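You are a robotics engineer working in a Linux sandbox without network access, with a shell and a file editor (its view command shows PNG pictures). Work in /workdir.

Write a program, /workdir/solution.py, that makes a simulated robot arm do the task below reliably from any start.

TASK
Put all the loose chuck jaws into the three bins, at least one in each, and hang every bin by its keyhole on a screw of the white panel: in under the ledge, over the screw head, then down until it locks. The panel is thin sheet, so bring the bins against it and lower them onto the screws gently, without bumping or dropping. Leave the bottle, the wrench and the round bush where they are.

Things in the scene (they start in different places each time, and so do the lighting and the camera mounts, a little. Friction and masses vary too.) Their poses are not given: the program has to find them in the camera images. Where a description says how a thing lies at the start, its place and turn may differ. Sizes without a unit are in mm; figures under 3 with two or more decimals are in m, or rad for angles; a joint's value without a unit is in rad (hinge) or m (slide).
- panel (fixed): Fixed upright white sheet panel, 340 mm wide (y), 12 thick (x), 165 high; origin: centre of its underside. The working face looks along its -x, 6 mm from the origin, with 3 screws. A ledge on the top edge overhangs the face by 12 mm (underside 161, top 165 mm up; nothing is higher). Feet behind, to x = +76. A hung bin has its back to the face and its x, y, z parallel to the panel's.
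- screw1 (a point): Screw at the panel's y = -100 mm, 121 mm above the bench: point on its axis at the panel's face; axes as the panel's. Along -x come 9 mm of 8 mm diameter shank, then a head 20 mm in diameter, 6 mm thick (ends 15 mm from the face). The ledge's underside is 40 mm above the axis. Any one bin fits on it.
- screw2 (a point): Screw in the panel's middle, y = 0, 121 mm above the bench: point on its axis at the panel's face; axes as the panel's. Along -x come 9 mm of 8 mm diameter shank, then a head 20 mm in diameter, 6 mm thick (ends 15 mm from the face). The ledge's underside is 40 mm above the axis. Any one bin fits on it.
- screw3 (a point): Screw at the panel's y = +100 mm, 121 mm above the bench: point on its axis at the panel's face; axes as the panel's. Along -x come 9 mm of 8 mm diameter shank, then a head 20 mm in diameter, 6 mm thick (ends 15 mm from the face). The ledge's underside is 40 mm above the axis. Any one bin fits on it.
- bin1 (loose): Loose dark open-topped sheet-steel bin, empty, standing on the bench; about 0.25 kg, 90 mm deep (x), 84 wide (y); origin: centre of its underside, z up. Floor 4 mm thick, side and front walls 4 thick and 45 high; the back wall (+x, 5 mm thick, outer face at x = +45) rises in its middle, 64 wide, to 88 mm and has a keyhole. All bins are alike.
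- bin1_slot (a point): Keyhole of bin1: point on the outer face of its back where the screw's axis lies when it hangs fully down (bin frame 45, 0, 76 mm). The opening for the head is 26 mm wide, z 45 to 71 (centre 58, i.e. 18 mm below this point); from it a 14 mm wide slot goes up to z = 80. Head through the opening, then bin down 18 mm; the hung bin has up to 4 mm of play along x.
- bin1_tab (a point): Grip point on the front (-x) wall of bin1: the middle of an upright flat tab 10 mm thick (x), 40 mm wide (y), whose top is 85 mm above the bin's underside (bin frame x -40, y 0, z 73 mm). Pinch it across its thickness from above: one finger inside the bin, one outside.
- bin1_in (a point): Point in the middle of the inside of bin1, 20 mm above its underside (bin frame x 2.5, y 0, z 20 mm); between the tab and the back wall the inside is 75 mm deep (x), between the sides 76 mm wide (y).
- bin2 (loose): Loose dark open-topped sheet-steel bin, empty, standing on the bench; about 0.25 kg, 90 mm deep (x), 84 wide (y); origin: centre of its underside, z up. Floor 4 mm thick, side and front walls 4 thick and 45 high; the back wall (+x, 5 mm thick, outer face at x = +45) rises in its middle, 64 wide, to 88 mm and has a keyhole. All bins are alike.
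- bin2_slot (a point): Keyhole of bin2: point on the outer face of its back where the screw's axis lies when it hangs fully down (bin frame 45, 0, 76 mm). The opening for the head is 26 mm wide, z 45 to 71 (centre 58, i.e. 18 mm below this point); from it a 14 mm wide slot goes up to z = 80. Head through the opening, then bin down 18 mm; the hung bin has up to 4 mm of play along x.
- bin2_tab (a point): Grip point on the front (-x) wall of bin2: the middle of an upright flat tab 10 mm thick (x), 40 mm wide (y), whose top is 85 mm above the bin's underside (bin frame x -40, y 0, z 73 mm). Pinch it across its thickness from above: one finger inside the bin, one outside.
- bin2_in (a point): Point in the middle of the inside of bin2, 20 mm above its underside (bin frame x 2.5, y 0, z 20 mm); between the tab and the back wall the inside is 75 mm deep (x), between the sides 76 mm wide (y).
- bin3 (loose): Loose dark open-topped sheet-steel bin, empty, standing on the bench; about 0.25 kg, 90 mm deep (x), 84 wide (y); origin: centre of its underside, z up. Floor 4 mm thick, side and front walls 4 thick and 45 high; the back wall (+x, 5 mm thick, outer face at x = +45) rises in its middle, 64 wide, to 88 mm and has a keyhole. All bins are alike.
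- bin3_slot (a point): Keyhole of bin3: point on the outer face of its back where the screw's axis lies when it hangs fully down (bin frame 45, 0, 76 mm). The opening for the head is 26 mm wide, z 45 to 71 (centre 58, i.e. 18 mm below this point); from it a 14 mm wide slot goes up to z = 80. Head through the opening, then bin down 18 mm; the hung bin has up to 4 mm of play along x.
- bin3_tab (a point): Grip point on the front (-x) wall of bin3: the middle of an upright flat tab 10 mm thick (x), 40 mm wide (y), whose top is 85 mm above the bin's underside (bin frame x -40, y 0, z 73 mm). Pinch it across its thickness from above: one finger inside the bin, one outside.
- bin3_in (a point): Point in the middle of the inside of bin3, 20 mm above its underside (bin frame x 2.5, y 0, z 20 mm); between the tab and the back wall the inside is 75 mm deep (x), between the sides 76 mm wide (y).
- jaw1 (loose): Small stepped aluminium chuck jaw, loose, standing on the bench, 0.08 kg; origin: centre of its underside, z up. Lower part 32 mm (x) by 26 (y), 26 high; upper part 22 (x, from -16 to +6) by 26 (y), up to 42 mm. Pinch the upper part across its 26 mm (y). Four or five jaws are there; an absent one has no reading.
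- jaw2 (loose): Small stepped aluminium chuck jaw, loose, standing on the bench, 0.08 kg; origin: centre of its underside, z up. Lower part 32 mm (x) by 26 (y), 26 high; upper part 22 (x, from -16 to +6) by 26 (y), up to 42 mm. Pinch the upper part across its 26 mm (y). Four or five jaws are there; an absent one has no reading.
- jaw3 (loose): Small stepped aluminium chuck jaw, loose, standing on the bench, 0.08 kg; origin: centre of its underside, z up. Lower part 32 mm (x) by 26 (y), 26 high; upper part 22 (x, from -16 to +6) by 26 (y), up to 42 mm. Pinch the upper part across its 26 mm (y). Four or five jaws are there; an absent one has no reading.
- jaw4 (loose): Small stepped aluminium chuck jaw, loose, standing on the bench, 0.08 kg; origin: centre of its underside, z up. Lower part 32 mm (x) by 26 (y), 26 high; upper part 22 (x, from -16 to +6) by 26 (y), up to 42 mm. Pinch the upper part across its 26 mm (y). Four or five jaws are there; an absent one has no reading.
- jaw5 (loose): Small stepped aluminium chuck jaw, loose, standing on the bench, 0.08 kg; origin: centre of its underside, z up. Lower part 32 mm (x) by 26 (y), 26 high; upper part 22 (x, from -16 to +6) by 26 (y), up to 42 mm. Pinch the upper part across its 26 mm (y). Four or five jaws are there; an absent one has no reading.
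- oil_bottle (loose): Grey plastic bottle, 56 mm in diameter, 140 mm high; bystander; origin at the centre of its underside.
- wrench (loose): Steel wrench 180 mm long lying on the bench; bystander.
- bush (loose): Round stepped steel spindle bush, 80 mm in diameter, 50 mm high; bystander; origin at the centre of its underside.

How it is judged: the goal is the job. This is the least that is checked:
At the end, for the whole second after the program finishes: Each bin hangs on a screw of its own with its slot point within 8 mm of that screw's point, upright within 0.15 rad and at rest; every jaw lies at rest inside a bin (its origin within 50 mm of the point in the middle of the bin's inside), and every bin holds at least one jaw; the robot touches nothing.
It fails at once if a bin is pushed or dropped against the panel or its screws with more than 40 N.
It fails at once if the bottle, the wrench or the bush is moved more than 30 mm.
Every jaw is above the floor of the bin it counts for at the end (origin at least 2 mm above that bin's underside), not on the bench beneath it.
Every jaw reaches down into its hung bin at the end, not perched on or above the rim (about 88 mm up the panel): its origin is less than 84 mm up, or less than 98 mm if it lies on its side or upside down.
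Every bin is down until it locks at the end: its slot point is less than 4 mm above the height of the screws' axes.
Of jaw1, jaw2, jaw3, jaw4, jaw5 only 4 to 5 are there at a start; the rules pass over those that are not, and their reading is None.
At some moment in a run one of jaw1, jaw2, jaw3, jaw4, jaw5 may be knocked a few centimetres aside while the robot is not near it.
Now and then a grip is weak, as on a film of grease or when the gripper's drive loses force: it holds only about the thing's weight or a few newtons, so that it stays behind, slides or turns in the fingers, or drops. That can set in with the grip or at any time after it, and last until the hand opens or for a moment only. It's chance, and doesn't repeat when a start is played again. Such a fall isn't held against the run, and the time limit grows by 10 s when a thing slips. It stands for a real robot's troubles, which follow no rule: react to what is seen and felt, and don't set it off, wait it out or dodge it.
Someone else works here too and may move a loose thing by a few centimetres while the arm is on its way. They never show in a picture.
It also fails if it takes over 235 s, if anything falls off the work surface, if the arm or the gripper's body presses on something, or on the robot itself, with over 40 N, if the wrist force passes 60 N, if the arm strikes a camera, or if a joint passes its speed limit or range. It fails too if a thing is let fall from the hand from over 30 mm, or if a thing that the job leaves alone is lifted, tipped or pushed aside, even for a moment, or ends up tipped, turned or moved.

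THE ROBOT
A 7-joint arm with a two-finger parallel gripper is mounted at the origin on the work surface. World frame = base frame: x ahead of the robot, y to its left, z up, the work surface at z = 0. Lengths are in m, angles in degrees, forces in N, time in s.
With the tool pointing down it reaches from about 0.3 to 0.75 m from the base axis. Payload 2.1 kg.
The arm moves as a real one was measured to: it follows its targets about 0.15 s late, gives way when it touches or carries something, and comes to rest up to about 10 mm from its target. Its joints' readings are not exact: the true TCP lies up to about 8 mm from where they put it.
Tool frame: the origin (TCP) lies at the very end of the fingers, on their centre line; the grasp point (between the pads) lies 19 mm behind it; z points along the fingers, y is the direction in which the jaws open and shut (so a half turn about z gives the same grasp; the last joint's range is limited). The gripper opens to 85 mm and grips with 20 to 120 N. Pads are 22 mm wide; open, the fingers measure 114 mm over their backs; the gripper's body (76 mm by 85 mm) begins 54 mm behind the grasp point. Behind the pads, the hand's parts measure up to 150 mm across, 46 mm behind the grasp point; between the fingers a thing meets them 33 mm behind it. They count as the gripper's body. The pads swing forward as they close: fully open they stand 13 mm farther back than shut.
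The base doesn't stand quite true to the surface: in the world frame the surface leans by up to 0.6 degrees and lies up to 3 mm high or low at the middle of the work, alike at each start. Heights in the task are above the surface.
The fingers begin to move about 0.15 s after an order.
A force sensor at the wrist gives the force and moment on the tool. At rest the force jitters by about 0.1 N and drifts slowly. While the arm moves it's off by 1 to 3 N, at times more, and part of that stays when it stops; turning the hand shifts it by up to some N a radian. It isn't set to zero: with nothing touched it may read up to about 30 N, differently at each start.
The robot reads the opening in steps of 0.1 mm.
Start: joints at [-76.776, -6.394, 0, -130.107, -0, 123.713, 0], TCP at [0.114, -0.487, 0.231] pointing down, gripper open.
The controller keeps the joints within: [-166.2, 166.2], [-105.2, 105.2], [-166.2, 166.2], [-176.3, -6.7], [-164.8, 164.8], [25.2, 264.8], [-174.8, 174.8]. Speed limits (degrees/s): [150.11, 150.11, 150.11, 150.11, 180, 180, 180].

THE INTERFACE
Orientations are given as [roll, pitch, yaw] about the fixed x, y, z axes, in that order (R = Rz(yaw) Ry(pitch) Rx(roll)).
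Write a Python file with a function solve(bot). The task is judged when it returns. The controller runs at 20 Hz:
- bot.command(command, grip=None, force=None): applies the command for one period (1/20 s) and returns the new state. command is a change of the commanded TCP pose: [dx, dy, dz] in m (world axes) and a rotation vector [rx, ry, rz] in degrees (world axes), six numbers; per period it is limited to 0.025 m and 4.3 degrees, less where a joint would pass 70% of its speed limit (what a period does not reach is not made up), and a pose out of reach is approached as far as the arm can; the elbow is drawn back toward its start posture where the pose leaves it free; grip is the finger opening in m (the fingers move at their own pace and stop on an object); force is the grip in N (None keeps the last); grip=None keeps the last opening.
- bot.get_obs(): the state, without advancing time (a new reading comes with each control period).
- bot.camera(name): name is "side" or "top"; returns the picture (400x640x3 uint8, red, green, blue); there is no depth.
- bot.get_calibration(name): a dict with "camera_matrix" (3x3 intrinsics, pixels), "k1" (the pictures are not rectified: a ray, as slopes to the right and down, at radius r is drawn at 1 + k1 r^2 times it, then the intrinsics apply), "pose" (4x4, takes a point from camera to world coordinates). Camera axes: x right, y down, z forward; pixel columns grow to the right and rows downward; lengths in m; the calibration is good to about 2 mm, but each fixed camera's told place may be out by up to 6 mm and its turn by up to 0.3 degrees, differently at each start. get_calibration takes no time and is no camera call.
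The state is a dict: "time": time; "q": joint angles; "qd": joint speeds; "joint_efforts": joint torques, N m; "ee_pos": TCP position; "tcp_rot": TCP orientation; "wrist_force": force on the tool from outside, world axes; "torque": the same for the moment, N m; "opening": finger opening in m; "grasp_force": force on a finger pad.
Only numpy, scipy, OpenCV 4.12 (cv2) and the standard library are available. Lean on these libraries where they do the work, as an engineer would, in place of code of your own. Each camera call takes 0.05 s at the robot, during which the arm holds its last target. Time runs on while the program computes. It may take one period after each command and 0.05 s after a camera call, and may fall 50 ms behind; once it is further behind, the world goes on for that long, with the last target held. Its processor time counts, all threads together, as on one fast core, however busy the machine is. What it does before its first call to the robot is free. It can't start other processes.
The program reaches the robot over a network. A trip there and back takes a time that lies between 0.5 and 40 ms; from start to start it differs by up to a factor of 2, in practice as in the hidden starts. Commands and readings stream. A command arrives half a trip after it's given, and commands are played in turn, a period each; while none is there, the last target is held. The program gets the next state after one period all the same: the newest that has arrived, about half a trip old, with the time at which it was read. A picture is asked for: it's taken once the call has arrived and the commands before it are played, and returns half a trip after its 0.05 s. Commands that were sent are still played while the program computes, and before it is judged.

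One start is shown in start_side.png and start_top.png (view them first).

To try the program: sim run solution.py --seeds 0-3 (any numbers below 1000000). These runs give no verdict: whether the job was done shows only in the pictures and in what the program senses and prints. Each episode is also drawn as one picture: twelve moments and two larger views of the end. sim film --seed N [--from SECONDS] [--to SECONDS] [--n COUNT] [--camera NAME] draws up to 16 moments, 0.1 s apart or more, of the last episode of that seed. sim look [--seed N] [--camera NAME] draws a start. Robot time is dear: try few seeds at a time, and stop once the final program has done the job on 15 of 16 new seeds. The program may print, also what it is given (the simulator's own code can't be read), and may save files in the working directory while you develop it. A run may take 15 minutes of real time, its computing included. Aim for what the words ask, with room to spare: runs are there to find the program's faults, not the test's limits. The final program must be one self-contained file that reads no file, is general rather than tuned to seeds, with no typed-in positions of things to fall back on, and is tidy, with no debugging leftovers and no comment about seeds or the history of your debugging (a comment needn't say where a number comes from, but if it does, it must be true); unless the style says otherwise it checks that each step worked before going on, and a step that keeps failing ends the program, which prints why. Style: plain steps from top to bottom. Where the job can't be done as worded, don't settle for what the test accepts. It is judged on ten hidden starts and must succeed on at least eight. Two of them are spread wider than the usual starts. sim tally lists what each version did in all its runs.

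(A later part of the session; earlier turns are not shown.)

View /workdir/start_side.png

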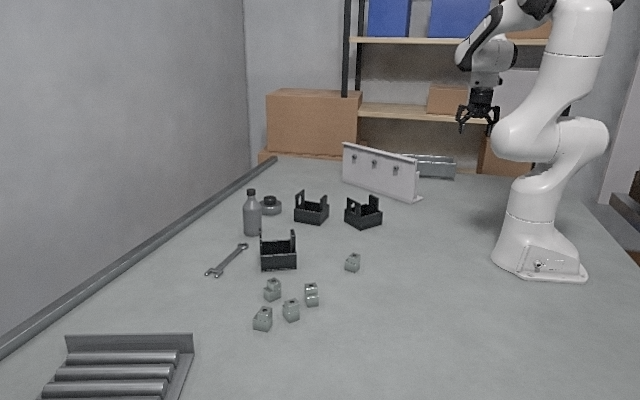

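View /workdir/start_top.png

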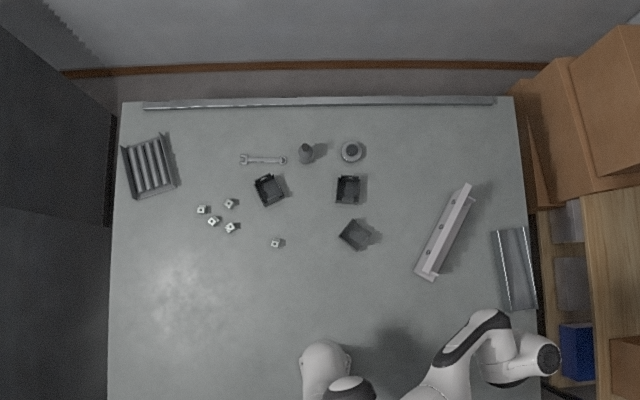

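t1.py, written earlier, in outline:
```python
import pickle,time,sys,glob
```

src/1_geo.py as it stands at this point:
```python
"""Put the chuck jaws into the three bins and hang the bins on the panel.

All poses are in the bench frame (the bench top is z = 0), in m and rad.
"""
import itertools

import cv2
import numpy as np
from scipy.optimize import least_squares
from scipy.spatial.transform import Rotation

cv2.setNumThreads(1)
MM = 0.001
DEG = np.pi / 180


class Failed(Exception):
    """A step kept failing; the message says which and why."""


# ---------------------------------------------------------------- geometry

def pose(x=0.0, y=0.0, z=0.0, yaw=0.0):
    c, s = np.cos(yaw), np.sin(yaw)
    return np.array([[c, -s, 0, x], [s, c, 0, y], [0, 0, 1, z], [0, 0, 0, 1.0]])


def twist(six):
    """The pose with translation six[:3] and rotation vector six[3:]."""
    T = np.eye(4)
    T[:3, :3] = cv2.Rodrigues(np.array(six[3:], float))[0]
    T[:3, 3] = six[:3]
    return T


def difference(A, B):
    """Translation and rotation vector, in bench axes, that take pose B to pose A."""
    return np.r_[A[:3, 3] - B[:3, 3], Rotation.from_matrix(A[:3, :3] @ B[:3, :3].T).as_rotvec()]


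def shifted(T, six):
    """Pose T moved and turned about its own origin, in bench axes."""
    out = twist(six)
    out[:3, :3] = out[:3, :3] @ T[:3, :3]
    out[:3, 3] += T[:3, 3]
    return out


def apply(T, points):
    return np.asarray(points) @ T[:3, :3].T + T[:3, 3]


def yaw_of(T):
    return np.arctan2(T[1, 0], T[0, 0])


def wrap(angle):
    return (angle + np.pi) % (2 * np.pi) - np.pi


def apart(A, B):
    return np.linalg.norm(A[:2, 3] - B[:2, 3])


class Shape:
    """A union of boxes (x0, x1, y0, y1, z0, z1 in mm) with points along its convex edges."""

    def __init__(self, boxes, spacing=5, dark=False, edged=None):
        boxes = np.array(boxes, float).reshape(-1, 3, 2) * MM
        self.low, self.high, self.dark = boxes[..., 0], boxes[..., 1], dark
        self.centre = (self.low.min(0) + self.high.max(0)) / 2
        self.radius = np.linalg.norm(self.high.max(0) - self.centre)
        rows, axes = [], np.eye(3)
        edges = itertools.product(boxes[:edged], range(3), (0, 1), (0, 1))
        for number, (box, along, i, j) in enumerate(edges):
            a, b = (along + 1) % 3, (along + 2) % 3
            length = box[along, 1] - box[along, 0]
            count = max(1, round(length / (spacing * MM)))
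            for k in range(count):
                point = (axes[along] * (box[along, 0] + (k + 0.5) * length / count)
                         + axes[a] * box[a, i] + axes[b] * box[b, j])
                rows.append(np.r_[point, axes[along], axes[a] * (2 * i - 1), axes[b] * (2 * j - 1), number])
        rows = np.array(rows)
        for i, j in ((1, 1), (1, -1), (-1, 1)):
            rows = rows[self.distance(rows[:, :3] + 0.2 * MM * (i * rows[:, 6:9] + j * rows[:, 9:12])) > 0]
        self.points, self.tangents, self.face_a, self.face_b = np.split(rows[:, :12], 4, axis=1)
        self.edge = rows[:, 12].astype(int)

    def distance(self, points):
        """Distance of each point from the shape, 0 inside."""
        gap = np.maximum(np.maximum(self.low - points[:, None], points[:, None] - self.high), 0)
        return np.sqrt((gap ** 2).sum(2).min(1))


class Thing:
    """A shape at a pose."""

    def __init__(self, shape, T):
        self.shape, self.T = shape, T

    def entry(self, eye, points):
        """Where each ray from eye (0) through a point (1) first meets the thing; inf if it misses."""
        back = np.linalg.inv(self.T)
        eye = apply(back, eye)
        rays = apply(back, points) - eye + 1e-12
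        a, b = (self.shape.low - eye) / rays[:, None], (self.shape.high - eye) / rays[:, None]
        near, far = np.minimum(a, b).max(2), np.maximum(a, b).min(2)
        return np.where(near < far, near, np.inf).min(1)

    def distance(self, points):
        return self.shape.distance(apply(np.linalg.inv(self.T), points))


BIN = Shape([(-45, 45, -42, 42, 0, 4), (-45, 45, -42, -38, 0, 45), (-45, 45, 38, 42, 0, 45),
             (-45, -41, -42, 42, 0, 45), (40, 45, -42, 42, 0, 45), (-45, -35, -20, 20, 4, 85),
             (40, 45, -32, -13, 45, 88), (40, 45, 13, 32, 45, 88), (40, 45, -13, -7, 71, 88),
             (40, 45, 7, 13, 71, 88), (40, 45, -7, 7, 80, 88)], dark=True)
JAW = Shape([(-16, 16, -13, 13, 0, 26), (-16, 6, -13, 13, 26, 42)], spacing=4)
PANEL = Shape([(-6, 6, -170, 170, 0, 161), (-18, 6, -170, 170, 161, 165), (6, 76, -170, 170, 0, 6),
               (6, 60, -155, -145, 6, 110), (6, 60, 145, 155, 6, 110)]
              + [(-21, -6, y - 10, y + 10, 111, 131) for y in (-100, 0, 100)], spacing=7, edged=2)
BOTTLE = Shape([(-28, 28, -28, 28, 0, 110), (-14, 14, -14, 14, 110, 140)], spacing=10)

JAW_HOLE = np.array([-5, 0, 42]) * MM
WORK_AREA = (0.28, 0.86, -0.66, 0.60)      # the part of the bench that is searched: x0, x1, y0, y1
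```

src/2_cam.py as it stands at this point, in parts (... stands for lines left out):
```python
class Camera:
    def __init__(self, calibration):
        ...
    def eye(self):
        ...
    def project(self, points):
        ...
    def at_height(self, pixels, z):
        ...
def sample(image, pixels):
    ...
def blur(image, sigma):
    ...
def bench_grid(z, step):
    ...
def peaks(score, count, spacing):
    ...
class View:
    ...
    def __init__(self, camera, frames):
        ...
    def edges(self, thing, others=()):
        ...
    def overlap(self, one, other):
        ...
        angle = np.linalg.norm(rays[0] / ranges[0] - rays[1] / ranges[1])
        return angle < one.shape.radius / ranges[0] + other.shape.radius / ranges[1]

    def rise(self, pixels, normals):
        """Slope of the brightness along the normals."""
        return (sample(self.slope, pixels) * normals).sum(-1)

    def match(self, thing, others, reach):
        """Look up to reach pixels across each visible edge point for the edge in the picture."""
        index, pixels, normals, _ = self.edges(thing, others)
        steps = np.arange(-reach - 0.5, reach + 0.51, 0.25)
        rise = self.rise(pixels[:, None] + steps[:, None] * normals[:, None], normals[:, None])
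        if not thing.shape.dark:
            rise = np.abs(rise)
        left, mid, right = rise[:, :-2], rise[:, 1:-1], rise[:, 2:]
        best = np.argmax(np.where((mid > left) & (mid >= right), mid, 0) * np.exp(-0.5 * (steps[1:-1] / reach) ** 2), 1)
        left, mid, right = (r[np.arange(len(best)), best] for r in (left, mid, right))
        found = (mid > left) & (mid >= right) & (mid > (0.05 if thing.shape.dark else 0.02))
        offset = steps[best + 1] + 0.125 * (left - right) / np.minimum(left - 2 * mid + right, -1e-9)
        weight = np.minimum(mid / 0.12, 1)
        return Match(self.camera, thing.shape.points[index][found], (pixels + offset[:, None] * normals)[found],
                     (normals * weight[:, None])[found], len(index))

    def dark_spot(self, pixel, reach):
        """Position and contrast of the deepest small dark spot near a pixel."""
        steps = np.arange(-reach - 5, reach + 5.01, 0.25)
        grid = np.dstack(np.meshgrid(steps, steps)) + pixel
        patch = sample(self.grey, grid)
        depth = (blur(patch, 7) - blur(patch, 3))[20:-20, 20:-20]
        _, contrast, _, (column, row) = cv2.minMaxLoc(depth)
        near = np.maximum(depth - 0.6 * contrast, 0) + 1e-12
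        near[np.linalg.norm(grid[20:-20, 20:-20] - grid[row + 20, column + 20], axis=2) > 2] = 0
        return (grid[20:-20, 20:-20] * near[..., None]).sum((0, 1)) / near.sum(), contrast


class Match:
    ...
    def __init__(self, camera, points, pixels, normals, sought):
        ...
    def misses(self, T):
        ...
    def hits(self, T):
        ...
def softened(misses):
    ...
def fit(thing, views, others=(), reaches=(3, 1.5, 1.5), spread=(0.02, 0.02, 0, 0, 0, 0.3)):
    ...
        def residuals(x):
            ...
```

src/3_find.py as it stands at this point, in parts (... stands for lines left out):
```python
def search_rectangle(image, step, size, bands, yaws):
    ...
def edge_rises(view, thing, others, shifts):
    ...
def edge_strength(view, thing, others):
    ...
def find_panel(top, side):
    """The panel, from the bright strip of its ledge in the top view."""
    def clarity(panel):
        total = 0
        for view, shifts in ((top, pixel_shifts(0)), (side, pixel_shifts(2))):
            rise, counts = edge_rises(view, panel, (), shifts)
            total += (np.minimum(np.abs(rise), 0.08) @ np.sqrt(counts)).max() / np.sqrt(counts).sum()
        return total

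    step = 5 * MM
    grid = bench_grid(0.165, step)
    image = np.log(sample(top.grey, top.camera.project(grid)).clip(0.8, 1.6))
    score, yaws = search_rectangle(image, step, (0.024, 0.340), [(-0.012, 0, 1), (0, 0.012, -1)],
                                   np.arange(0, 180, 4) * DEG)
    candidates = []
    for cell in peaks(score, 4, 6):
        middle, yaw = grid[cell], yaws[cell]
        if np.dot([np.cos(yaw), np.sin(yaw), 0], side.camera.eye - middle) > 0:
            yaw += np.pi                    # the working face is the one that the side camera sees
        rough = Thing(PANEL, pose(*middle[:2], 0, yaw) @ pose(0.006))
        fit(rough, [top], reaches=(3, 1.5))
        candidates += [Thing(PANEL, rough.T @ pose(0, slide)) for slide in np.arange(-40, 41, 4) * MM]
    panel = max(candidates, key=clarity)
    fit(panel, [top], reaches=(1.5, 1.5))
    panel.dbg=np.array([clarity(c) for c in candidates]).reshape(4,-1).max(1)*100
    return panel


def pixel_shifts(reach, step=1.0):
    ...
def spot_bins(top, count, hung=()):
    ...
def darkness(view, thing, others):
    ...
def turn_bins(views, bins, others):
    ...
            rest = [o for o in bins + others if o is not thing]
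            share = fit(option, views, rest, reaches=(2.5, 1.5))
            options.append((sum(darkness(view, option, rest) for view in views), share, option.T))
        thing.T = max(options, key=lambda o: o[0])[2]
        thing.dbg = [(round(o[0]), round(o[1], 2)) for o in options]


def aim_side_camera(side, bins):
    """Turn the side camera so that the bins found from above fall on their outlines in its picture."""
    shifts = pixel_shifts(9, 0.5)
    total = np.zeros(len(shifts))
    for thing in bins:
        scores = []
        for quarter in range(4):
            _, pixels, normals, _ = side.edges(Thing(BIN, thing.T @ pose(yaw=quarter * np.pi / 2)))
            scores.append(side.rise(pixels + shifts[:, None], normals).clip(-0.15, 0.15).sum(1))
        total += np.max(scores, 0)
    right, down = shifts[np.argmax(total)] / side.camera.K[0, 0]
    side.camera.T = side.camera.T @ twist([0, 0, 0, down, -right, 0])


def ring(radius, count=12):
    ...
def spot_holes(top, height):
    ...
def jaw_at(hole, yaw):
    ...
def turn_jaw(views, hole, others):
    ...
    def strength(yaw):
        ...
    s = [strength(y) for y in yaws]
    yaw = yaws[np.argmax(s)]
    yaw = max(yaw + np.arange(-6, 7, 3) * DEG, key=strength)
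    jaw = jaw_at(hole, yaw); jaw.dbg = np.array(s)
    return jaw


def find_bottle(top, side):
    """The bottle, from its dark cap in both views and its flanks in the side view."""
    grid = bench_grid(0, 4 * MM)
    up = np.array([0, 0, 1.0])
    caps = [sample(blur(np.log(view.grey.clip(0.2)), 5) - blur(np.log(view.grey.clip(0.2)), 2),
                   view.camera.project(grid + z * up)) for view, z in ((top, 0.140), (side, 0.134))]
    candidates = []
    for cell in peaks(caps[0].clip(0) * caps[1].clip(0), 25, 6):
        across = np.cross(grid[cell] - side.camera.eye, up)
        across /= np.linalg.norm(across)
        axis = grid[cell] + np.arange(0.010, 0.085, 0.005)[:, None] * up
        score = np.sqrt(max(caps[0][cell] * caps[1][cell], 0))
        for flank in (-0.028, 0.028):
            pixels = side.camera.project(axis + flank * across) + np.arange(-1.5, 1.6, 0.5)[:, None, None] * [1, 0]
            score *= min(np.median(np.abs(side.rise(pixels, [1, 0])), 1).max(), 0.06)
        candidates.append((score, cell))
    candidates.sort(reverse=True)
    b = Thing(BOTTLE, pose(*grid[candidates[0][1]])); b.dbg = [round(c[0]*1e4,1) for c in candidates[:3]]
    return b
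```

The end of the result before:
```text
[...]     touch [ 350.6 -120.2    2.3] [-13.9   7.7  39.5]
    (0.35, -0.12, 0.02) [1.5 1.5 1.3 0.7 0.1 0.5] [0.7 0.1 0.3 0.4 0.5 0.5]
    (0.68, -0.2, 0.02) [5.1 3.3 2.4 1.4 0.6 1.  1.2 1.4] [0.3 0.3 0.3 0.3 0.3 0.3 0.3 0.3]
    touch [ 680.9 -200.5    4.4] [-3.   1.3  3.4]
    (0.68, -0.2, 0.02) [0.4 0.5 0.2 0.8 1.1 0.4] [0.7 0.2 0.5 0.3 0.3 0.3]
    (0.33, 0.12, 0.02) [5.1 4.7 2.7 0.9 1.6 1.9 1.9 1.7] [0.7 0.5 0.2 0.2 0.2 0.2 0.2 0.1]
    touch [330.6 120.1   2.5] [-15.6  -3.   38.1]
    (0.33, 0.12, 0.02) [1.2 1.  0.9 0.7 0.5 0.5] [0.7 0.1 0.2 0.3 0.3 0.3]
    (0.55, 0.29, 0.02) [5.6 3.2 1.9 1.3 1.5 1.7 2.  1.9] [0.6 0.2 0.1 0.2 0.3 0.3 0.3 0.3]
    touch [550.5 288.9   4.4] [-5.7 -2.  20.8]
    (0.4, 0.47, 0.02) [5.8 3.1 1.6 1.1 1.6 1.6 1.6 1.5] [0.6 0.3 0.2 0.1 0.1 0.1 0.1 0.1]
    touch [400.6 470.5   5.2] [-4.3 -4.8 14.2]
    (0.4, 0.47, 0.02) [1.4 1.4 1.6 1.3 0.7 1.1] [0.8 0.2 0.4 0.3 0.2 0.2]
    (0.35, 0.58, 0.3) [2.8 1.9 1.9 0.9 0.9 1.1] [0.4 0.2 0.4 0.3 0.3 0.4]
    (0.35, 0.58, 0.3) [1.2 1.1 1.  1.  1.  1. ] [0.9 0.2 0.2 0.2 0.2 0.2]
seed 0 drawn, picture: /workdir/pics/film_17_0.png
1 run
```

```bash
cd /workdir; cat > t2.py <<'E'
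import pickle,glob
exec(''.join(open(f).read() for f in sorted(glob.glob('src/[1234]*.py'))))
shots,touches,cal=pickle.load(open('exp3.pk','rb'))
cam=Camera(cal['side']);ims=[]
for s in shots[1:]:
    v=View(cam,s['side']);T=joint_frames(s['o']['q']*DEG)[6]@pose(z=TOOL)
    d=np.linalg.norm(T[:3,3]-cam.eye)
    x,y=np.meshgrid(np.arange(-45,45,.2),np.arange(-75,15,.2))
    r=np.cross(T[:3,3]-cam.eye,[0,0,1]);r/=np.linalg.norm(r)
    P=T[:3,3]+x[...,None]*MM*r-y[...,None]*MM*np.array([0,0,1])
    im=cv2.cvtColor((sample(v.grey,cam.project(P))*170).clip(0,255).astype(np.uint8),8)
    for a in range(-40,41,10):
        for b in range(-70,11,10):cv2.circle(im,((a+45)*5,(b+75)*5),2 if a or b else 4,(0,0,255),-1)
    ims.append(im)
cv2.imwrite('a.png',np.vstack([np.hstack(ims[i:i+4]) for i in(0,4,8)]))
E
python3 t2.py
```

View /workdir/a.png

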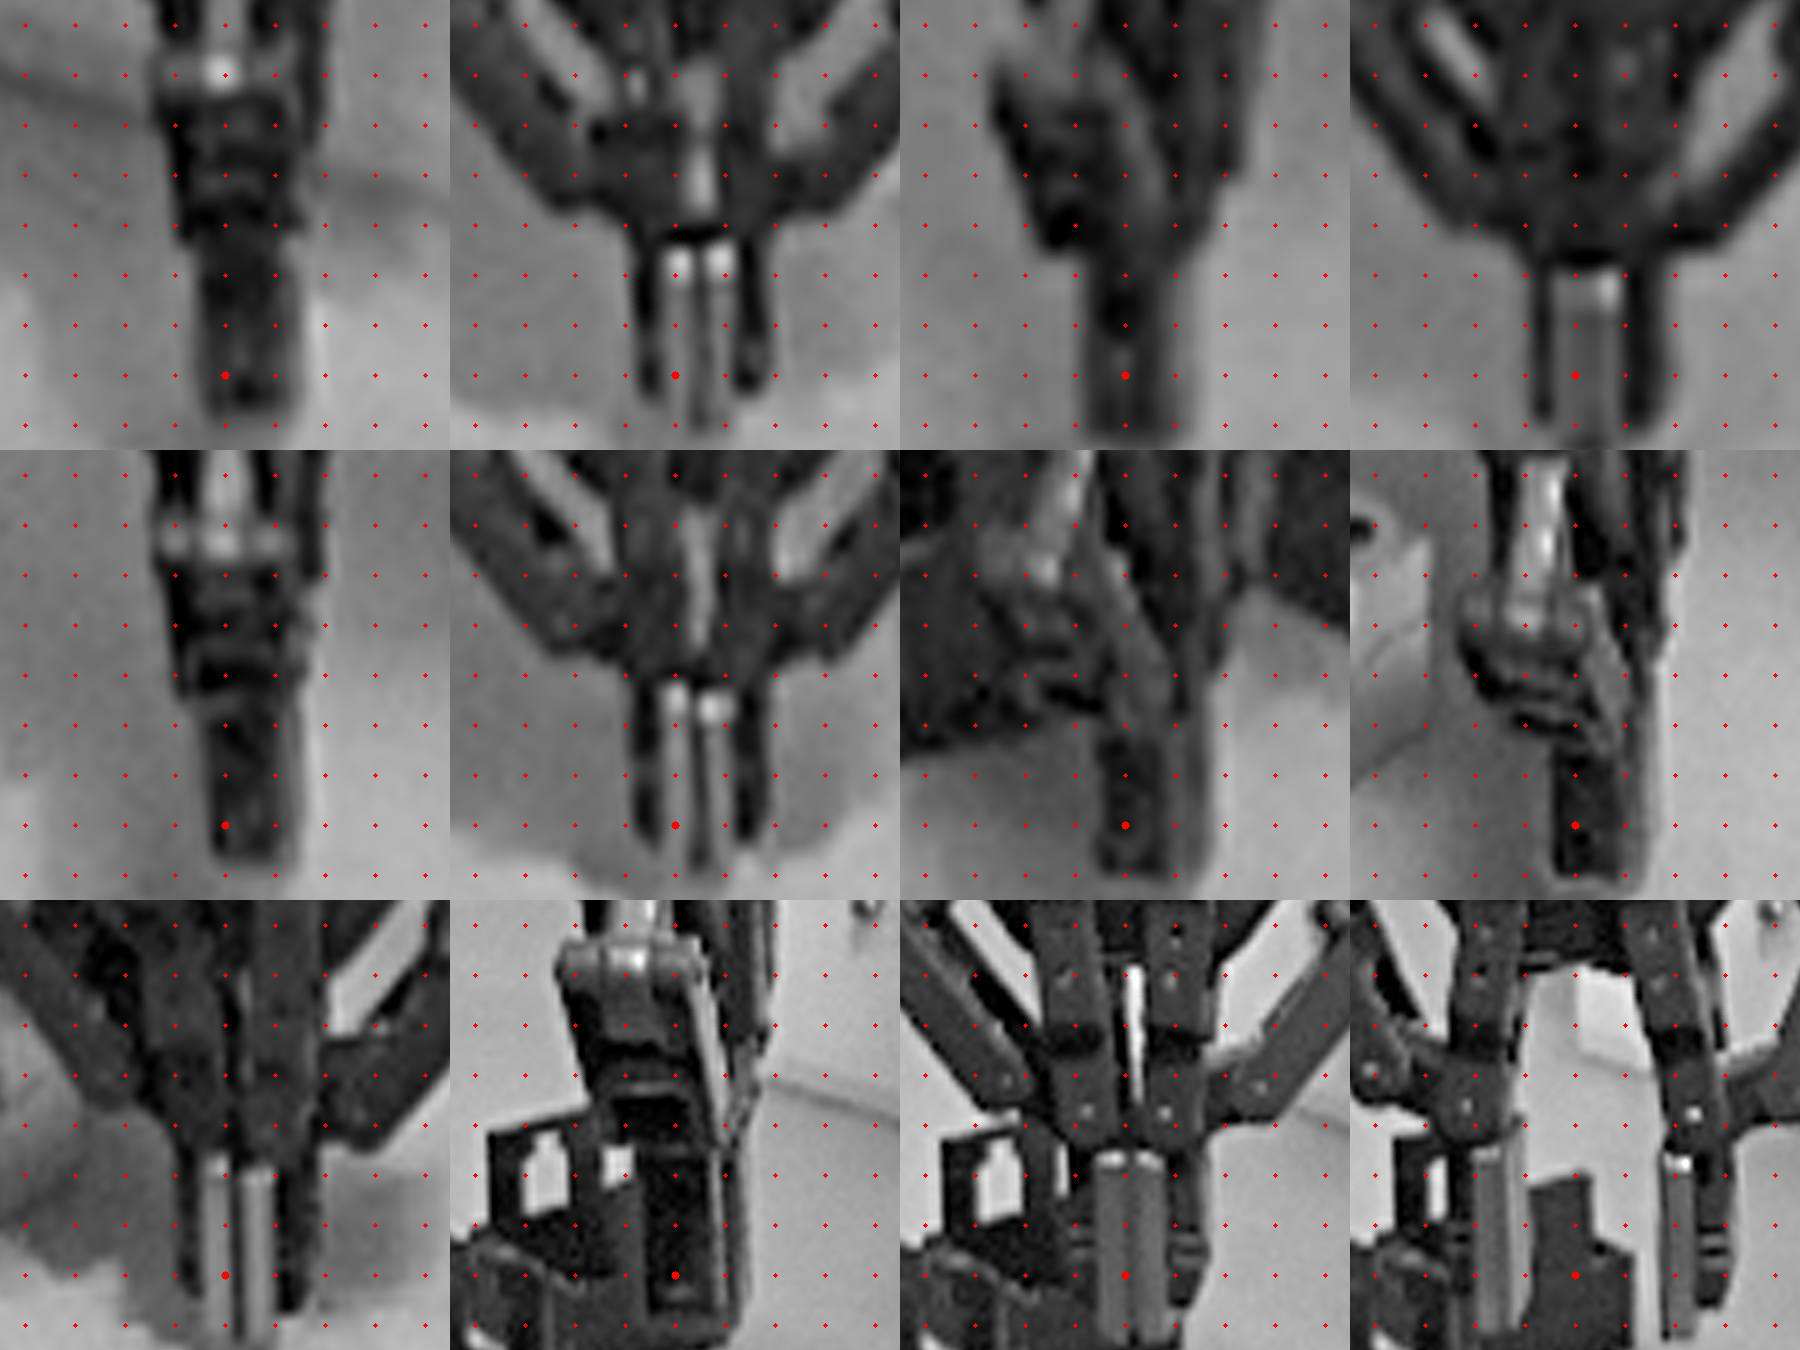

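```bash
cd /workdir; cat > src/4_rig.py <<'E'

# ---------------------------------------------------------------- the arm's geometry and the calibration

LINKS = [twist([a, 0, 0, alpha * DEG, 0, 0]) @ pose(z=d) for a, d, alpha in [
    (0, 0.333, 0), (0, 0, -90), (0, 0.316, 90), (0.0825, 0, 90), (-0.0825, 0.384, -90), (0, 0, 90), (0.088, 0, 90)]]
FLANGE, TOOL = 0.107, 0.2804               # from joint 7 along its axis

# The dark parts of the shut fingers, in the tool frame: their backs and the two slanting outer links.
FINGER_BACKS = Shape([(-7, 7, -13.6, 13.6, -40, -12), (-11, 11, -7, 7, -44, 0), (-7, 7, -13.6, 13.6, -44, -5)],
                     spacing=3, dark=True, edged=1)
FINGER_LINK = Shape([(-13.5, 13.5, -10, 0, -32, -4), (-13.5, 13.5, -10, 0, -40, 2)], spacing=3, dark=True, edged=1)
FINGER_LINK.keep(FINGER_LINK.points[:, 1] == 0)
SHUT_FINGERS = [(FINGER_BACKS, np.eye(4))] + [
    (FINGER_LINK, pose(yaw=yaw) @ twist([0, 0.0294, -0.0456, 41 * DEG, 0, 0])) for yaw in (0, np.pi)]


def joint_frames(q):
    return np.array(list(itertools.accumulate((link @ pose(yaw=a) for link, a in zip(LINKS, q)), np.matmul)))


def jacobian(frames, reach):
    axes, origins = frames[:, :3, 2], frames[:, :3, 3]
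    return np.vstack([np.cross(axes, origins[6] + reach * axes[6] - origins).T, axes.T])


class Rig:
    """The errors of both cameras' poses, of the base on the bench and of the joint readings."""

    SPREAD = np.r_[([3.5 * MM] * 3 + [0.2 * DEG] * 3) * 2, 2 * MM, 0.35 * DEG, 0.35 * DEG, [0.25 * DEG] * 7]

    def __init__(self, top, side):
        self.top, self.side = top, side
        self.finger_shots, self.touches = [], []
        self.set(np.zeros(len(self.SPREAD)))

    def set(self, errors):
        """Take on these errors, given in units of SPREAD."""
        self.errors = errors
        top, side, base, self.offsets = np.split(errors * self.SPREAD, [6, 12, 15])
        self.base = twist(np.r_[0, 0, base, 0])
        self.top.T = self.base @ self.top.told @ twist(top)
        self.side.T = self.base @ self.side.told @ twist(side)

    def tcp(self, q):
        return self.base @ joint_frames(q + self.offsets)[6] @ pose(z=TOOL)

    def match_fingers(self, view, q, things):
        """The outline of the shut fingers in a side view, as matches in the tool frame."""
        parts = [Thing(shape, self.tcp(q) @ T) for shape, T in SHUT_FINGERS]
        shifts = pixel_shifts(9, 0.5)
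        seen = [view.edges(part, things) for part in parts]
        score = sum(view.rise(pixels + shifts[:, None], normals).clip(-0.15, 0.15).sum(1) for _, pixels, normals, _ in seen)
        matches = [view.match(part, things, 1.5, shifts[np.argmax(score)]) for part in parts]
        for match, (_, T) in zip(matches, SHUT_FINGERS):
            match.points = apply(T, match.points)
        return matches

    def adjust(self, views, things, reach):
        """Fit the errors and the things' poses together to the pictures, the finger shots and the touches."""
        seen = []
        for thing in things:
            if thing.shape is JAW:
                matches = [view.match_hole(thing, things, reach) for view in views]
            else:
                matches = [view.match(thing, things, reach) for view in views]
            seen.append((thing.T, matches))
        count, scale = len(self.SPREAD), np.array([0.01, 0.01, 0, 0.1])

        def poses(x):
            return [T @ pose(*(np.insert(d, 2, 0) * scale)) for (T, _), d in zip(seen, x[count:].reshape(-1, 3))]

        def residuals(x):
            self.set(x[:count])
            out = [x[:count], 0.3 * x[count:], [self.tcp(q)[2, 3] / (0.4 * MM) for q in self.touches]]
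            shots = [(self.tcp(q), matches) for q, matches in self.finger_shots]
            for T, matches in shots + list(zip(poses(x), (m for _, m in seen))):
                out += [softened(m.misses(T) * 1.5 / reach) for m in matches]
            return np.concatenate(out)

        x = np.r_[self.errors, np.zeros(3 * len(things))]
        x = least_squares(residuals, x, method="lm", max_nfev=8 * (len(x) + 1), ftol=1e-3).x
        self.set(x[:count])
        for thing, T in zip(things, poses(x)):
            thing.T = T

E
python3 - <<'E'
s=open('src/1_geo.py').read()
s=s.replace('''        rows = np.array(rows)
        for i, j in ((1, 1), (1, -1), (-1, 1)):
            rows = rows[self.distance(rows[:, :3] + 0.2 * MM * (i * rows[:, 6:9] + j * rows[:, 9:12])) > 0]
        self.points, self.tangents, self.face_a, self.face_b = np.split(rows[:, :12], 4, axis=1)
        self.edge = rows[:, 12].astype(int)
''','''        self.rows = np.array(rows)
        self.keep(slice(None))
        for i, j in ((1, 1), (1, -1), (-1, 1)):
            self.keep(self.distance(self.points + 0.2 * MM * (i * self.face_a + j * self.face_b)) > 0)

    def keep(self, which):
        self.rows = self.rows[which]
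        self.points, self.tangents, self.face_a, self.face_b = np.split(self.rows[:, :12], 4, axis=1)
        self.edge = self.rows[:, 12].astype(int)
''')
open('src/1_geo.py','w').write(s)
s=open('src/2_cam.py').read()
s=s.replace('''    def match(self, thing, others, reach):''','''    def match(self, thing, others, reach, shift=0):''').replace('''self.edges(thing, others)
        steps''','''self.edges(thing, others)
        pixels = pixels + shift
        steps''')
s=s.replace('''    def dark_spot(''','''    def hidden(self, points, things):
        """Which of the points lie behind one of the things."""
        points = np.reshape(points, (-1, 3))
        return np.any([thing.entry(self.camera.eye, points) < 1 for thing in things] + [np.zeros(len(points))], 0)

    def match_hole(self, jaw, others, reach):
        """Look for the hole in the top of a standing jaw."""
        hole = apply(jaw.T, JAW_HOLE)
        pixel, contrast = self.dark_spot(self.camera.project(hole), reach)
        clear = not self.hidden(hole + ring(10 * MM), [o for o in others if o is not jaw]).any()
        count = 6 if clear and contrast > 0.05 else 0         # counts as three edge points each way
        return Match(self.camera, np.tile(JAW_HOLE, (count, 1)), pixel, np.tile(np.eye(2), (3, 1))[:count], count)

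    def dark_spot(''')
open('src/2_cam.py','w').write(s)
s=open('src/3_find.py').read()
s=s.replace('''    right, down = shifts[np.argmax(total)] / side.camera.K[0, 0]
    side.camera.T = side.camera.T @ twist([0, 0, 0, down, -right, 0])''','''    right, down = shifts[np.argmax(total)] / side.camera.K[0, 0]
    rig.set(rig.errors + np.r_[np.zeros(9), down, -right, np.zeros(11)] / rig.SPREAD)''').replace("def aim_side_camera(side, bins)","def aim_side_camera(rig, side, bins)")
s=s.replace("def find_bottle(top, side):","def find_bottle(top, side, things):").replace('''    candidates = []
    for cell in peaks(caps''','''    for thing in things:
        caps[0][thing.distance((grid + 0.02 * up).reshape(-1, 3)).reshape(grid.shape[:2]) < 0.025] = 0
    candidates = []
    for cell in peaks(caps''')
open('src/3_find.py','w').write(s)
E
cat > t3.py <<'E'
from t1 import *
exec(open('src/4_rig.py').read())
def static(d,cal):
    rig=Rig(Camera(cal['top']),Camera(cal['side']))
    top,side=View(rig.top,d['top']),View(rig.side,d['side']);views=[top,side]
    bins=spot_bins(top,3);aim_side_camera(rig,side,bins);panel=find_panel(top,side)
    turn_bins(views,bins,[panel])
    jaws=[jaw_at(h,0) for h,_,_ in spot_holes(top,.042) if panel.distance(h[None])[0]>.04]
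    th=bins+[panel]+jaws
    for r in (3,1.5):rig.adjust(views,th,r)
    return rig,views,th
def report(views,th):
    for t in th:
        out=[]
        for v in views:
            m=(v.match_hole if t.shape is JAW else v.match)(t,th,1.5);e=m.misses(t.T)/np.linalg.norm(m.normals,axis=1)
            out.append(e[:2] if t.shape is JAW else np.array([m.hits(t.T)/m.sought,np.median(e),np.median(abs(e))]))
        print('  ',t.T[:2,3]*1e3,*out)
if __name__=='__main__':
    shots,touches,cal=pickle.load(open('exp3.pk','rb'))
    rig,views,th=static(shots[0],cal);report(views,th);print(rig.errors)
    rig.touches=[t['q']*DEG for t in touches]
    sv=[(View(rig.side,shots[i]['side']),shots[i]['o']['q']*DEG) for i in(2,4,6,9)]
    for it in range(2):
        rig.finger_shots=[(q,rig.match_fingers(v,q,th)) for v,q in sv]
        t=time.process_time();rig.adjust(views,th,1.5);print(time.process_time()-t)
    report(views,th);print(rig.errors)
    print([rig.tcp(q)[2,3]*1e3 for q in rig.touches])
    ims=[]
    for (q,ms),(v,_) in zip(rig.finger_shots,sv):
        T=rig.tcp(q);print(difference(T,joint_frames(q)[6]@pose(z=TOOL))*1e3)
        for m in ms:print('   ',m.misses(T))
        u=rig.side.project(T[:3,3]).astype(int)
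        ims.append(draw(v,[Thing(s,T@P) for s,P in SHUT_FINGERS],(u[0]-30,u[0]+30,u[1]-45,u[1]+10),8))
    cv2.imwrite('a.png',np.hstack(ims))
E
export OMP_NUM_THREADS=1; python3 t3.py
```

View /workdir/a.png

```text
   [659.49 200.7 ] [0.81 0.11 0.33] [1.   0.05 0.09]
   [513.73 -61.31] [0.72 0.38 0.43] [1.   0.16 0.2 ]
   [552.64  99.26] [0.64 0.05 0.58] [0.99 0.08 0.13]
   [ 410.75 -367.77] [1.   0.01 0.11] [0.78 0.17 0.23]
   [328.06 372.38] [ 0.51 -0.1 ] [0.01 0.49]
   [432.92 188.06] [ 0.13 -0.19] [0.1  0.39]
   [472.15 416.58] [ 0.42 -0.21] [0.03 0.75]
   [612.86 343.25] [ 0.18 -0.16] [0.04 0.87]
[ 1.44  0.02 -0.98 -0.47  0.79 -0.49 -0.61 -0.17 -1.54  0.91 -0.17  0.45  0.95  0.74 -1.62 -0.    0.   -0.   -0.   -0.    0.   -0.  ]
0.6234626939999997
0.2517323490000001
   [653.77 208.4 ] [0.86 0.16 0.33] [1.   0.09 0.14]
   [508.39 -52.63] [0.71 0.39 0.44] [1.   0.21 0.22]
   [547.29 107.35] [0.6  0.12 0.6 ] [0.99 0.11 0.13]
   [ 405.83 -358.22] [1.   0.03 0.13] [0.77 0.16 0.25]
   [324.23 380.47] [ 0.39 -0.22] [0.06 0.43]
   [428.36 196.12] [ 0.1  -0.23] [0.1  0.27]
   [467.52 424.33] [ 0.3  -0.21] [0.06 0.72]
   [607.65 350.45] [ 0.18 -0.16] [0.04 0.69]
[ 0.87  0.73 -0.94 -0.94 -0.45 -0.09 -0.02 -0.77 -2.73  0.21  0.12  1.46  0.03 -0.04 -1.24 -0.54  2.12 -0.33 -1.68  0.33  0.46 -0.08]
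[np.float64(-0.042704419107919556), np.float64(0.18091274857928719), np.float64(0.2341529894340777), np.float64(0.2934005860786293), np.float64(-0.0833985943866633)]
[-7.02  1.25 -2.48  5.82  5.65 -4.8 ]
    [-0.97 -0.39  0.    0.11  0.11  0.03 -0.03 -0.09 -0.12  0.03  0.2   0.18  0.18  0.18  0.19  0.15  0.16  0.2 ]
    [0.63 0.64 0.65 0.53 0.4  0.33 0.3  0.33 0.27]
    [0.3  0.25 0.18 0.1  0.06 0.03 0.1  0.11 0.07]
[-6.21  0.21 -4.23  5.59  5.94 -3.06]
    [ 0.29  0.44  0.54  0.61  0.62  0.57  0.5   0.47  0.56 -0.23 -0.15 -0.13 -0.14 -0.13 -0.14 -0.15 -0.18 -0.16]
    [0.32 0.29 0.33 0.29 0.25 0.16 0.12 0.11 0.12]
    [0.54 0.45 0.38 0.36 0.28 0.29 0.26 0.27 0.26]
[-6.3  -3.36 -2.46 -3.97  6.45 -4.87]
    [-1.34 -0.37 -0.08  0.09  0.15  0.2   0.13  0.   -0.18  0.07  0.12  0.1   0.07  0.13  0.18  0.17  0.17]
    [0.38 0.42 0.37 0.32 0.27 0.17 0.14 0.11 0.08]
    [ 0.2   0.22  0.2   0.11  0.16  0.09 -0.04 -0.17 -0.25]
[-3.26 -5.64 -5.26 -9.78  3.65 -3.67]
    [-1.36 -0.34  0.07  0.25  0.36  0.48  0.34  0.54 -0.8  -0.07  0.09  0.06  0.09  0.13  0.14  0.06  0.02]
    [-1.1  -0.1   0.03  0.03 -0.01 -0.08 -0.06 -0.23 -0.39]
    [ 0.33  0.24  0.13  0.02 -0.05 -0.14 -0.21 -0.26 -0.37]
```

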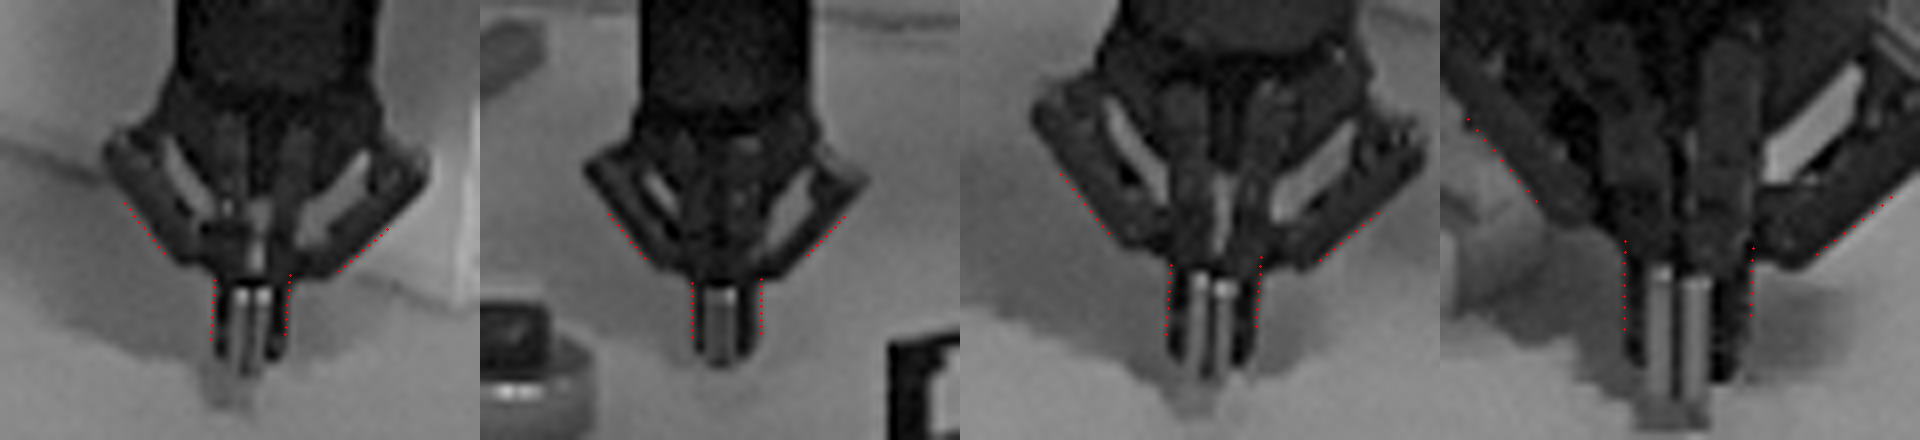

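```bash
cd /workdir; cat > t4.py <<'E'
from t3 import *
import t1,t3
g=float(sys.argv[1])
rows=[];holes=[];pr={}
for s in range(12):
    d=pickle.load(open(f'data/seed{s}.pk','rb'))
    for n in('top','side'):d[n]=[((f/255.)**g).astype(np.float32) for f in d[n]]
    rig,views,th=static(d,dict(top=d['ctop'],side=d['cside']))
    for t in th:
        for k,v in enumerate(views):
            if t.shape is JAW:
                m=v.match_hole(t,th,1.5)
                if m.sought:holes.append([k,*m.misses(t.T)[:2]])
                continue
            m=v.match(t,th,1.5);e=m.misses(t.T)/np.linalg.norm(m.normals,axis=1)
            idx=[np.argmin(abs(t.shape.points-p).sum(1)) for p in m.points]
            if t.shape is BIN:
                for p,x,i in zip(m.points,e,idx):rows.append([k,round(p[2]*1e3) if t.shape.tangents[i,2]==0 else -1,x])
            else:
                for x,i in zip(e,idx):pr.setdefault((k,tuple(np.round(t.shape.points[t.shape.edge==t.shape.edge[i]].mean(0)*1e3).tolist())),{}).setdefault(s,[]).append(x)
    print(s,rig.errors[:15])
rows=np.array(rows);holes=np.array(holes)
for k in(0,1):
    print('holes',holes[holes[:,0]==k,1:].mean(0),holes[holes[:,0]==k,1:].std(0))
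    for z in(-1,0,45,85,88):
        e=rows[(rows[:,0]==k)&(rows[:,1]==z),2]
        if len(e):print(k,z,len(e),np.percentile(e,[10,25,50,75,90]))
for k in sorted(pr):print(k,np.array([np.median(v) for v in pr[k].values()]))
E
export OMP_NUM_THREADS=1; python3 t4.py 1 > l1 & python3 t4.py 2.2 > l2; wait; cat l1 l2
```

```text
0 [ 1.46  0.03 -0.97 -0.45  0.8  -0.5  -0.62 -0.17 -1.56  0.91 -0.16  0.44  0.94  0.76 -1.63]
1 [ 1.35 -0.04 -1.38 -0.04  1.11 -1.39 -0.64 -0.26 -1.53 -0.27  0.74  0.32  1.24  1.82 -1.28]
2 [ 1.18 -0.31 -1.08  0.17  0.32 -0.11 -0.21 -0.3  -1.41  0.84  0.33 -0.55  1.11  1.03 -0.48]
3 [ 0.83 -0.35 -1.23  0.11 -0.67  0.5  -0.05  0.78 -0.66  0.01 -0.3  -0.03  0.42  1.69 -0.52]
4 [ 1.4  -0.37 -0.32  0.39 -0.02 -1.04 -0.04 -0.17 -1.69  1.19  1.31  0.15  0.65  1.16 -0.72]
5 [ 0.98 -0.44 -0.54 -0.05  0.16 -0.26  0.02  0.09 -1.08  0.56  0.35  0.34  0.52  0.94 -0.42]
6 [ 0.99 -0.34 -1.39  0.62 -0.33  0.87 -0.11  0.61 -0.87  0.2  -0.46 -0.91  0.66  1.17 -0.58]
7 [ 0.1  -0.35 -1.09  0.46  0.2  -0.4   0.13  0.   -0.15 -0.1   0.6  -0.07  0.68 -0.11 -0.7 ]
8 [ 1.38  0.13 -1.34  0.02  0.31 -0.05 -0.64  0.67 -1.11 -0.02 -0.25 -0.51  0.64  1.01 -0.59]
9 [ 1.21 -0.2  -0.94 -0.74 -0.   -0.68 -0.37 -0.66 -1.54  1.8   0.6   0.06  1.22  0.87 -0.38]
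10 [ 0.64  0.53 -1.39  0.51 -0.96 -0.6  -0.84  0.64 -0.19  0.94  0.33 -0.95  0.44 -0.51 -1.29]
11 [ 1.21 -1.04 -0.67  1.28  0.12  0.49  0.58  0.8  -1.25  0.27  0.49 -0.16  0.32  0.72 -0.75]
holes [ 0.29 -0.07] [0.25 0.34]
0 0 2186 [-0.52 -0.15  0.16  0.5   0.99]
0 45 973 [-0.17  0.03  0.25  0.49  0.84]
0 85 161 [-0.15 -0.03  0.13  0.29  0.57]
0 88 274 [-0.37 -0.13  0.12  0.37  0.91]
holes [-0.05  0.35] [0.18 0.43]
1 -1 2008 [-0.13 -0.01  0.11  0.27  0.44]
1 0 2110 [-0.17 -0.05  0.06  0.17  0.27]
1 45 580 [0.01 0.16 0.36 0.58 0.86]
1 85 288 [-0.06  0.13  0.32  0.54  0.88]
1 88 351 [0.07 0.23 0.35 0.53 0.73]
(0, (-18.0, -0.0, 161.0)) [ 0.07  0.1  -0.02  0.03 -0.01  0.03  0.02  0.09  0.02 -0.06 -0.06  0.03]
(0, (-18.0, -0.0, 165.0)) [-0.16 -0.14 -0.25 -0.27 -0.17 -0.2  -0.16 -0.12 -0.26 -0.27 -0.18 -0.18]
(0, (-18.0, 170.0, 163.0)) [0.6  0.36 0.69]
(0, (-14.0, -170.0, 161.0)) [-0.54 -0.23 -0.54 -0.17 -0.09 -0.72 -1.28 -1.5 ]
(0, (-6.0, -170.0, 165.0)) [-0.73 -0.21 -0.17 -0.12 -0.61 -0.09 -0.45  0.21 -0.46 -0.4  -1.39 -1.48]
(0, (-6.0, -0.0, 0.0)) [ 0.1   0.01  0.06  0.08  0.23  0.12  0.45 -0.68  0.17  0.22  1.05  0.23]
(0, (-6.0, 170.0, 80.0)) [0.02]
(0, (-6.0, 170.0, 165.0)) [ 0.1  -0.4  -0.18 -0.62 -0.32 -0.02 -0.29 -1.18  0.18 -0.06  0.71  0.1 ]
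(0, (0.0, -170.0, 0.0)) [-0.57  0.06  0.13  0.25 -0.24  0.16 -1.25 -0.15]
(0, (6.0, -0.0, 165.0)) [-0.   -0.05 -0.08 -0.01 -0.08 -0.1   0.15  0.06 -0.03 -0.05 -0.04  0.03]
(1, (-18.0, -170.0, 163.0)) [-0.87 -0.19 -1.12 -0.25 -1.4  -0.39 -1.72  0.17  0.35 -0.12  0.92 -1.1 ]
(1, (-18.0, -0.0, 161.0)) [0.18 0.15 0.4  0.23 0.59 0.21 0.58 0.73 0.35 0.3  0.69 0.42]
(1, (-18.0, -0.0, 165.0)) [0.91 0.95 0.63 0.86 0.52 0.94 0.55 0.44 0.7  0.83 0.38 0.66]
(1, (-18.0, 170.0, 163.0)) [ 0.53  0.57  0.5  -0.43  0.42 -0.17  0.13 -0.55  0.74 -0.54  0.17  0.48]
(1, (-14.0, -170.0, 161.0)) [0.04 0.57 0.34 1.03 0.34 0.56 0.52]
(1, (-6.0, -170.0, 80.0)) [ 0.32 -0.62 -1.34 -0.35 -0.03 -0.19 -0.2  -0.14  0.01 -0.13  0.02 -0.01]
(1, (-6.0, -170.0, 165.0)) [ 0.91 -0.26  0.72  0.55  0.69  0.48 -0.53]
(1, (-6.0, -0.0, 0.0)) [ 0.14  0.3  -0.02  0.26 -0.96  0.25  0.66 -0.48  0.46  0.52 -0.83  0.43]
(1, (-6.0, 170.0, 80.0)) [-0.47 -0.   -0.15 -0.42  0.06 -0.24 -0.07  0.04 -0.2  -0.25 -0.12 -0.08]
(1, (-6.0, 170.0, 165.0)) [-0.35 -0.28 -0.4  -0.33 -0.59 -0.36 -0.8  -0.37]
(1, (0.0, -170.0, 0.0)) [-0.06  0.64  1.24  1.1   0.08  0.14  0.18  0.67]
(1, (6.0, -170.0, 84.0)) [0.1  0.33 0.29 1.18 0.11 0.19 0.05 0.62]
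(1, (6.0, -170.0, 163.0)) [ 0.02  0.62 -0.12 -0.15 -0.73  0.6  -0.22 -0.53]
(1, (6.0, -0.0, 165.0)) [-0.07  0.09 -0.15 -0.16 -0.36 -0.09 -0.31 -0.6  -0.13 -0.08 -0.4  -0.1 ]
0 [ 1.26  0.29 -0.35 -0.32  0.38 -0.71 -0.71 -0.08 -1.26  0.95  0.02  0.37  0.46  0.64 -1.44]
1 [ 1.56  0.09 -1.36  0.21  0.6  -1.21 -0.77  0.45 -1.41  0.01  0.64 -0.04  0.81  1.14 -1.28]
2 [ 0.92  0.22 -0.45  0.46 -0.19 -0.39 -0.52 -0.06 -0.9   0.79  0.37 -0.77  0.47  0.66 -0.65]
3 [ 0.64 -0.08 -0.41  0.33 -1.21  0.63 -0.13  0.99 -0.29  0.14 -0.47 -0.12 -0.24  1.54 -0.53]
4 [ 0.93 -0.19  0.35  0.51 -0.5  -0.85  0.02 -0.08 -1.08  1.21  1.14  0.22  0.09  0.79 -0.7 ]
5 [ 1.17 -0.2  -0.93  0.16 -0.41 -0.3  -0.29  0.62 -0.96  0.76  0.35 -0.22  0.41  0.61 -0.49]
6 [ 0.58 -0.07 -0.55  0.53 -1.03  0.71 -0.14  0.66 -0.37  0.47 -0.3  -0.89  0.03  0.84 -0.07]
7 [-0.13 -0.18 -0.34  0.46 -0.25 -0.12  0.18  0.1   0.12  0.02  0.33  0.01  0.12 -0.14 -0.61]
8 [ 0.85  0.61  0.35  0.28 -0.33 -0.41 -0.73  0.62 -0.56  0.01 -0.07 -0.28 -0.45  0.95 -0.47]
9 [ 1.19  0.11 -0.02 -0.46 -0.21 -0.89 -0.49 -0.69 -1.47  1.85  0.71  0.05  0.67  0.99 -0.52]
10 [ 0.52  0.46  0.    0.33 -0.49 -1.19 -0.58  0.09 -0.41  0.77  0.77  0.02 -0.01  0.03 -1.17]
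11 [ 1.09 -0.78  0.31  1.4  -0.21  0.38  0.53  0.73 -1.11  0.41  0.55 -0.14 -0.25  0.84 -0.6 ]
holes [ 0.23 -0.07] [0.24 0.35]
0 -1 65 [-1.36 -0.94 -0.51  0.08  0.32]
0 0 2107 [-0.67 -0.24 -0.    0.26  0.62]
0 45 1015 [-0.38 -0.17  0.01  0.19  0.74]
0 85 143 [-0.19 -0.04  0.09  0.24  0.36]
0 88 286 [-0.48 -0.23 -0.04  0.15  0.58]
holes [-0.04  0.34] [0.19 0.35]
1 -1 1923 [-0.16 -0.07  0.05  0.16  0.29]
1 0 2019 [-0.17 -0.08  0.02  0.1   0.19]
1 45 550 [-0.1   0.    0.13  0.27  0.47]
1 85 269 [-0.12  0.02  0.11  0.23  0.44]
1 88 354 [-0.1   0.01  0.15  0.32  0.65]
(0, (-18.0, -0.0, 161.0)) [0.12 0.1  0.05 0.05 0.05 0.04 0.08 0.15 0.06 0.01 0.04 0.11]
(0, (-18.0, -0.0, 165.0)) [-0.11 -0.14 -0.21 -0.21 -0.12 -0.16 -0.11 -0.06 -0.21 -0.21 -0.08 -0.1 ]
(0, (-18.0, 170.0, 163.0)) [0.68 0.53 0.48]
(0, (-14.0, -170.0, 161.0)) [-0.17 -0.13 -0.51 -0.07 -0.03 -1.51  0.07  0.12 -1.06]
(0, (-6.0, -170.0, 165.0)) [-0.37 -0.12 -0.14 -0.   -0.26 -0.25 -0.17  0.18 -1.51 -0.04  0.06 -1.05]
(0, (-6.0, -0.0, 0.0)) [ 0.19  0.16  0.16  0.16  0.22  0.21  0.44 -0.11  0.19  0.32  1.15  0.22]
(0, (-6.0, 170.0, 80.0)) [0.04]
(0, (-6.0, 170.0, 165.0)) [ 0.17 -0.19  0.04 -0.13  0.05  0.18  0.06 -0.58 -0.12  0.02  0.07  0.26]
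(0, (0.0, -170.0, 0.0)) [-0.22  0.15  0.34  0.35  0.51  1.22 -0.04 -0.03  0.08]
(0, (6.0, -0.0, 165.0)) [ 0.1   0.08 -0.01  0.07  0.05 -0.02  0.25  0.15  0.09  0.02  0.08  0.15]
(1, (-18.0, -170.0, 163.0)) [-0.89 -0.11 -0.89 -0.16 -1.23 -0.15 -1.56  0.74  0.94 -0.05  0.66 -0.96]
(1, (-18.0, -0.0, 161.0)) [0.22 0.18 0.37 0.22 0.78 0.26 0.76 0.83 0.41 0.36 0.77 0.5 ]
(1, (-18.0, -0.0, 165.0)) [0.86 0.92 0.67 0.88 0.32 0.91 0.4  0.36 0.66 0.78 0.29 0.57]
(1, (-18.0, 170.0, 163.0)) [ 0.99  0.68  0.75 -0.1   1.02 -0.02  0.94 -0.28  1.1  -0.26  0.93  0.79]
(1, (-14.0, -170.0, 161.0)) [0.06 0.63 0.4  1.26 0.56 0.57 0.68]
(1, (-6.0, -170.0, 80.0)) [ 0.3  -0.51 -0.85 -0.18  0.14 -0.06 -0.1   0.05  0.58 -0.1  -0.04  0.1 ]
(1, (-6.0, -170.0, 165.0)) [ 0.94 -0.21  0.72  0.42  0.51  0.57 -0.88]
(1, (-6.0, -0.0, 0.0)) [ 0.28  0.42  0.12  0.43 -1.01  0.45 -0.55 -0.45  0.59  0.61 -0.97  0.55]
(1, (-6.0, 170.0, 80.0)) [-0.16  0.04 -0.14 -0.18  0.2  -0.12  0.22  0.17 -0.11 -0.1   0.21  0.01]
(1, (-6.0, 170.0, 165.0)) [-0.16 -0.24 -0.35 -0.28 -0.32 -0.25 -0.47 -0.26]
(1, (0.0, -170.0, 0.0)) [ 0.07  0.8  -0.3   1.37  0.19 -0.36  0.11  0.87]
(1, (6.0, -170.0, 84.0)) [ 0.1   0.42  1.    1.32  0.25 -1.12  0.08  0.39]
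(1, (6.0, -170.0, 163.0)) [ 0.1   0.75  0.31  0.16 -0.5   1.18 -0.13 -0.37]
(1, (6.0, -0.0, 165.0)) [ 0.16  0.25  0.04  0.02 -0.28  0.04 -0.24 -0.4   0.01  0.03 -0.11 -0.06]
```

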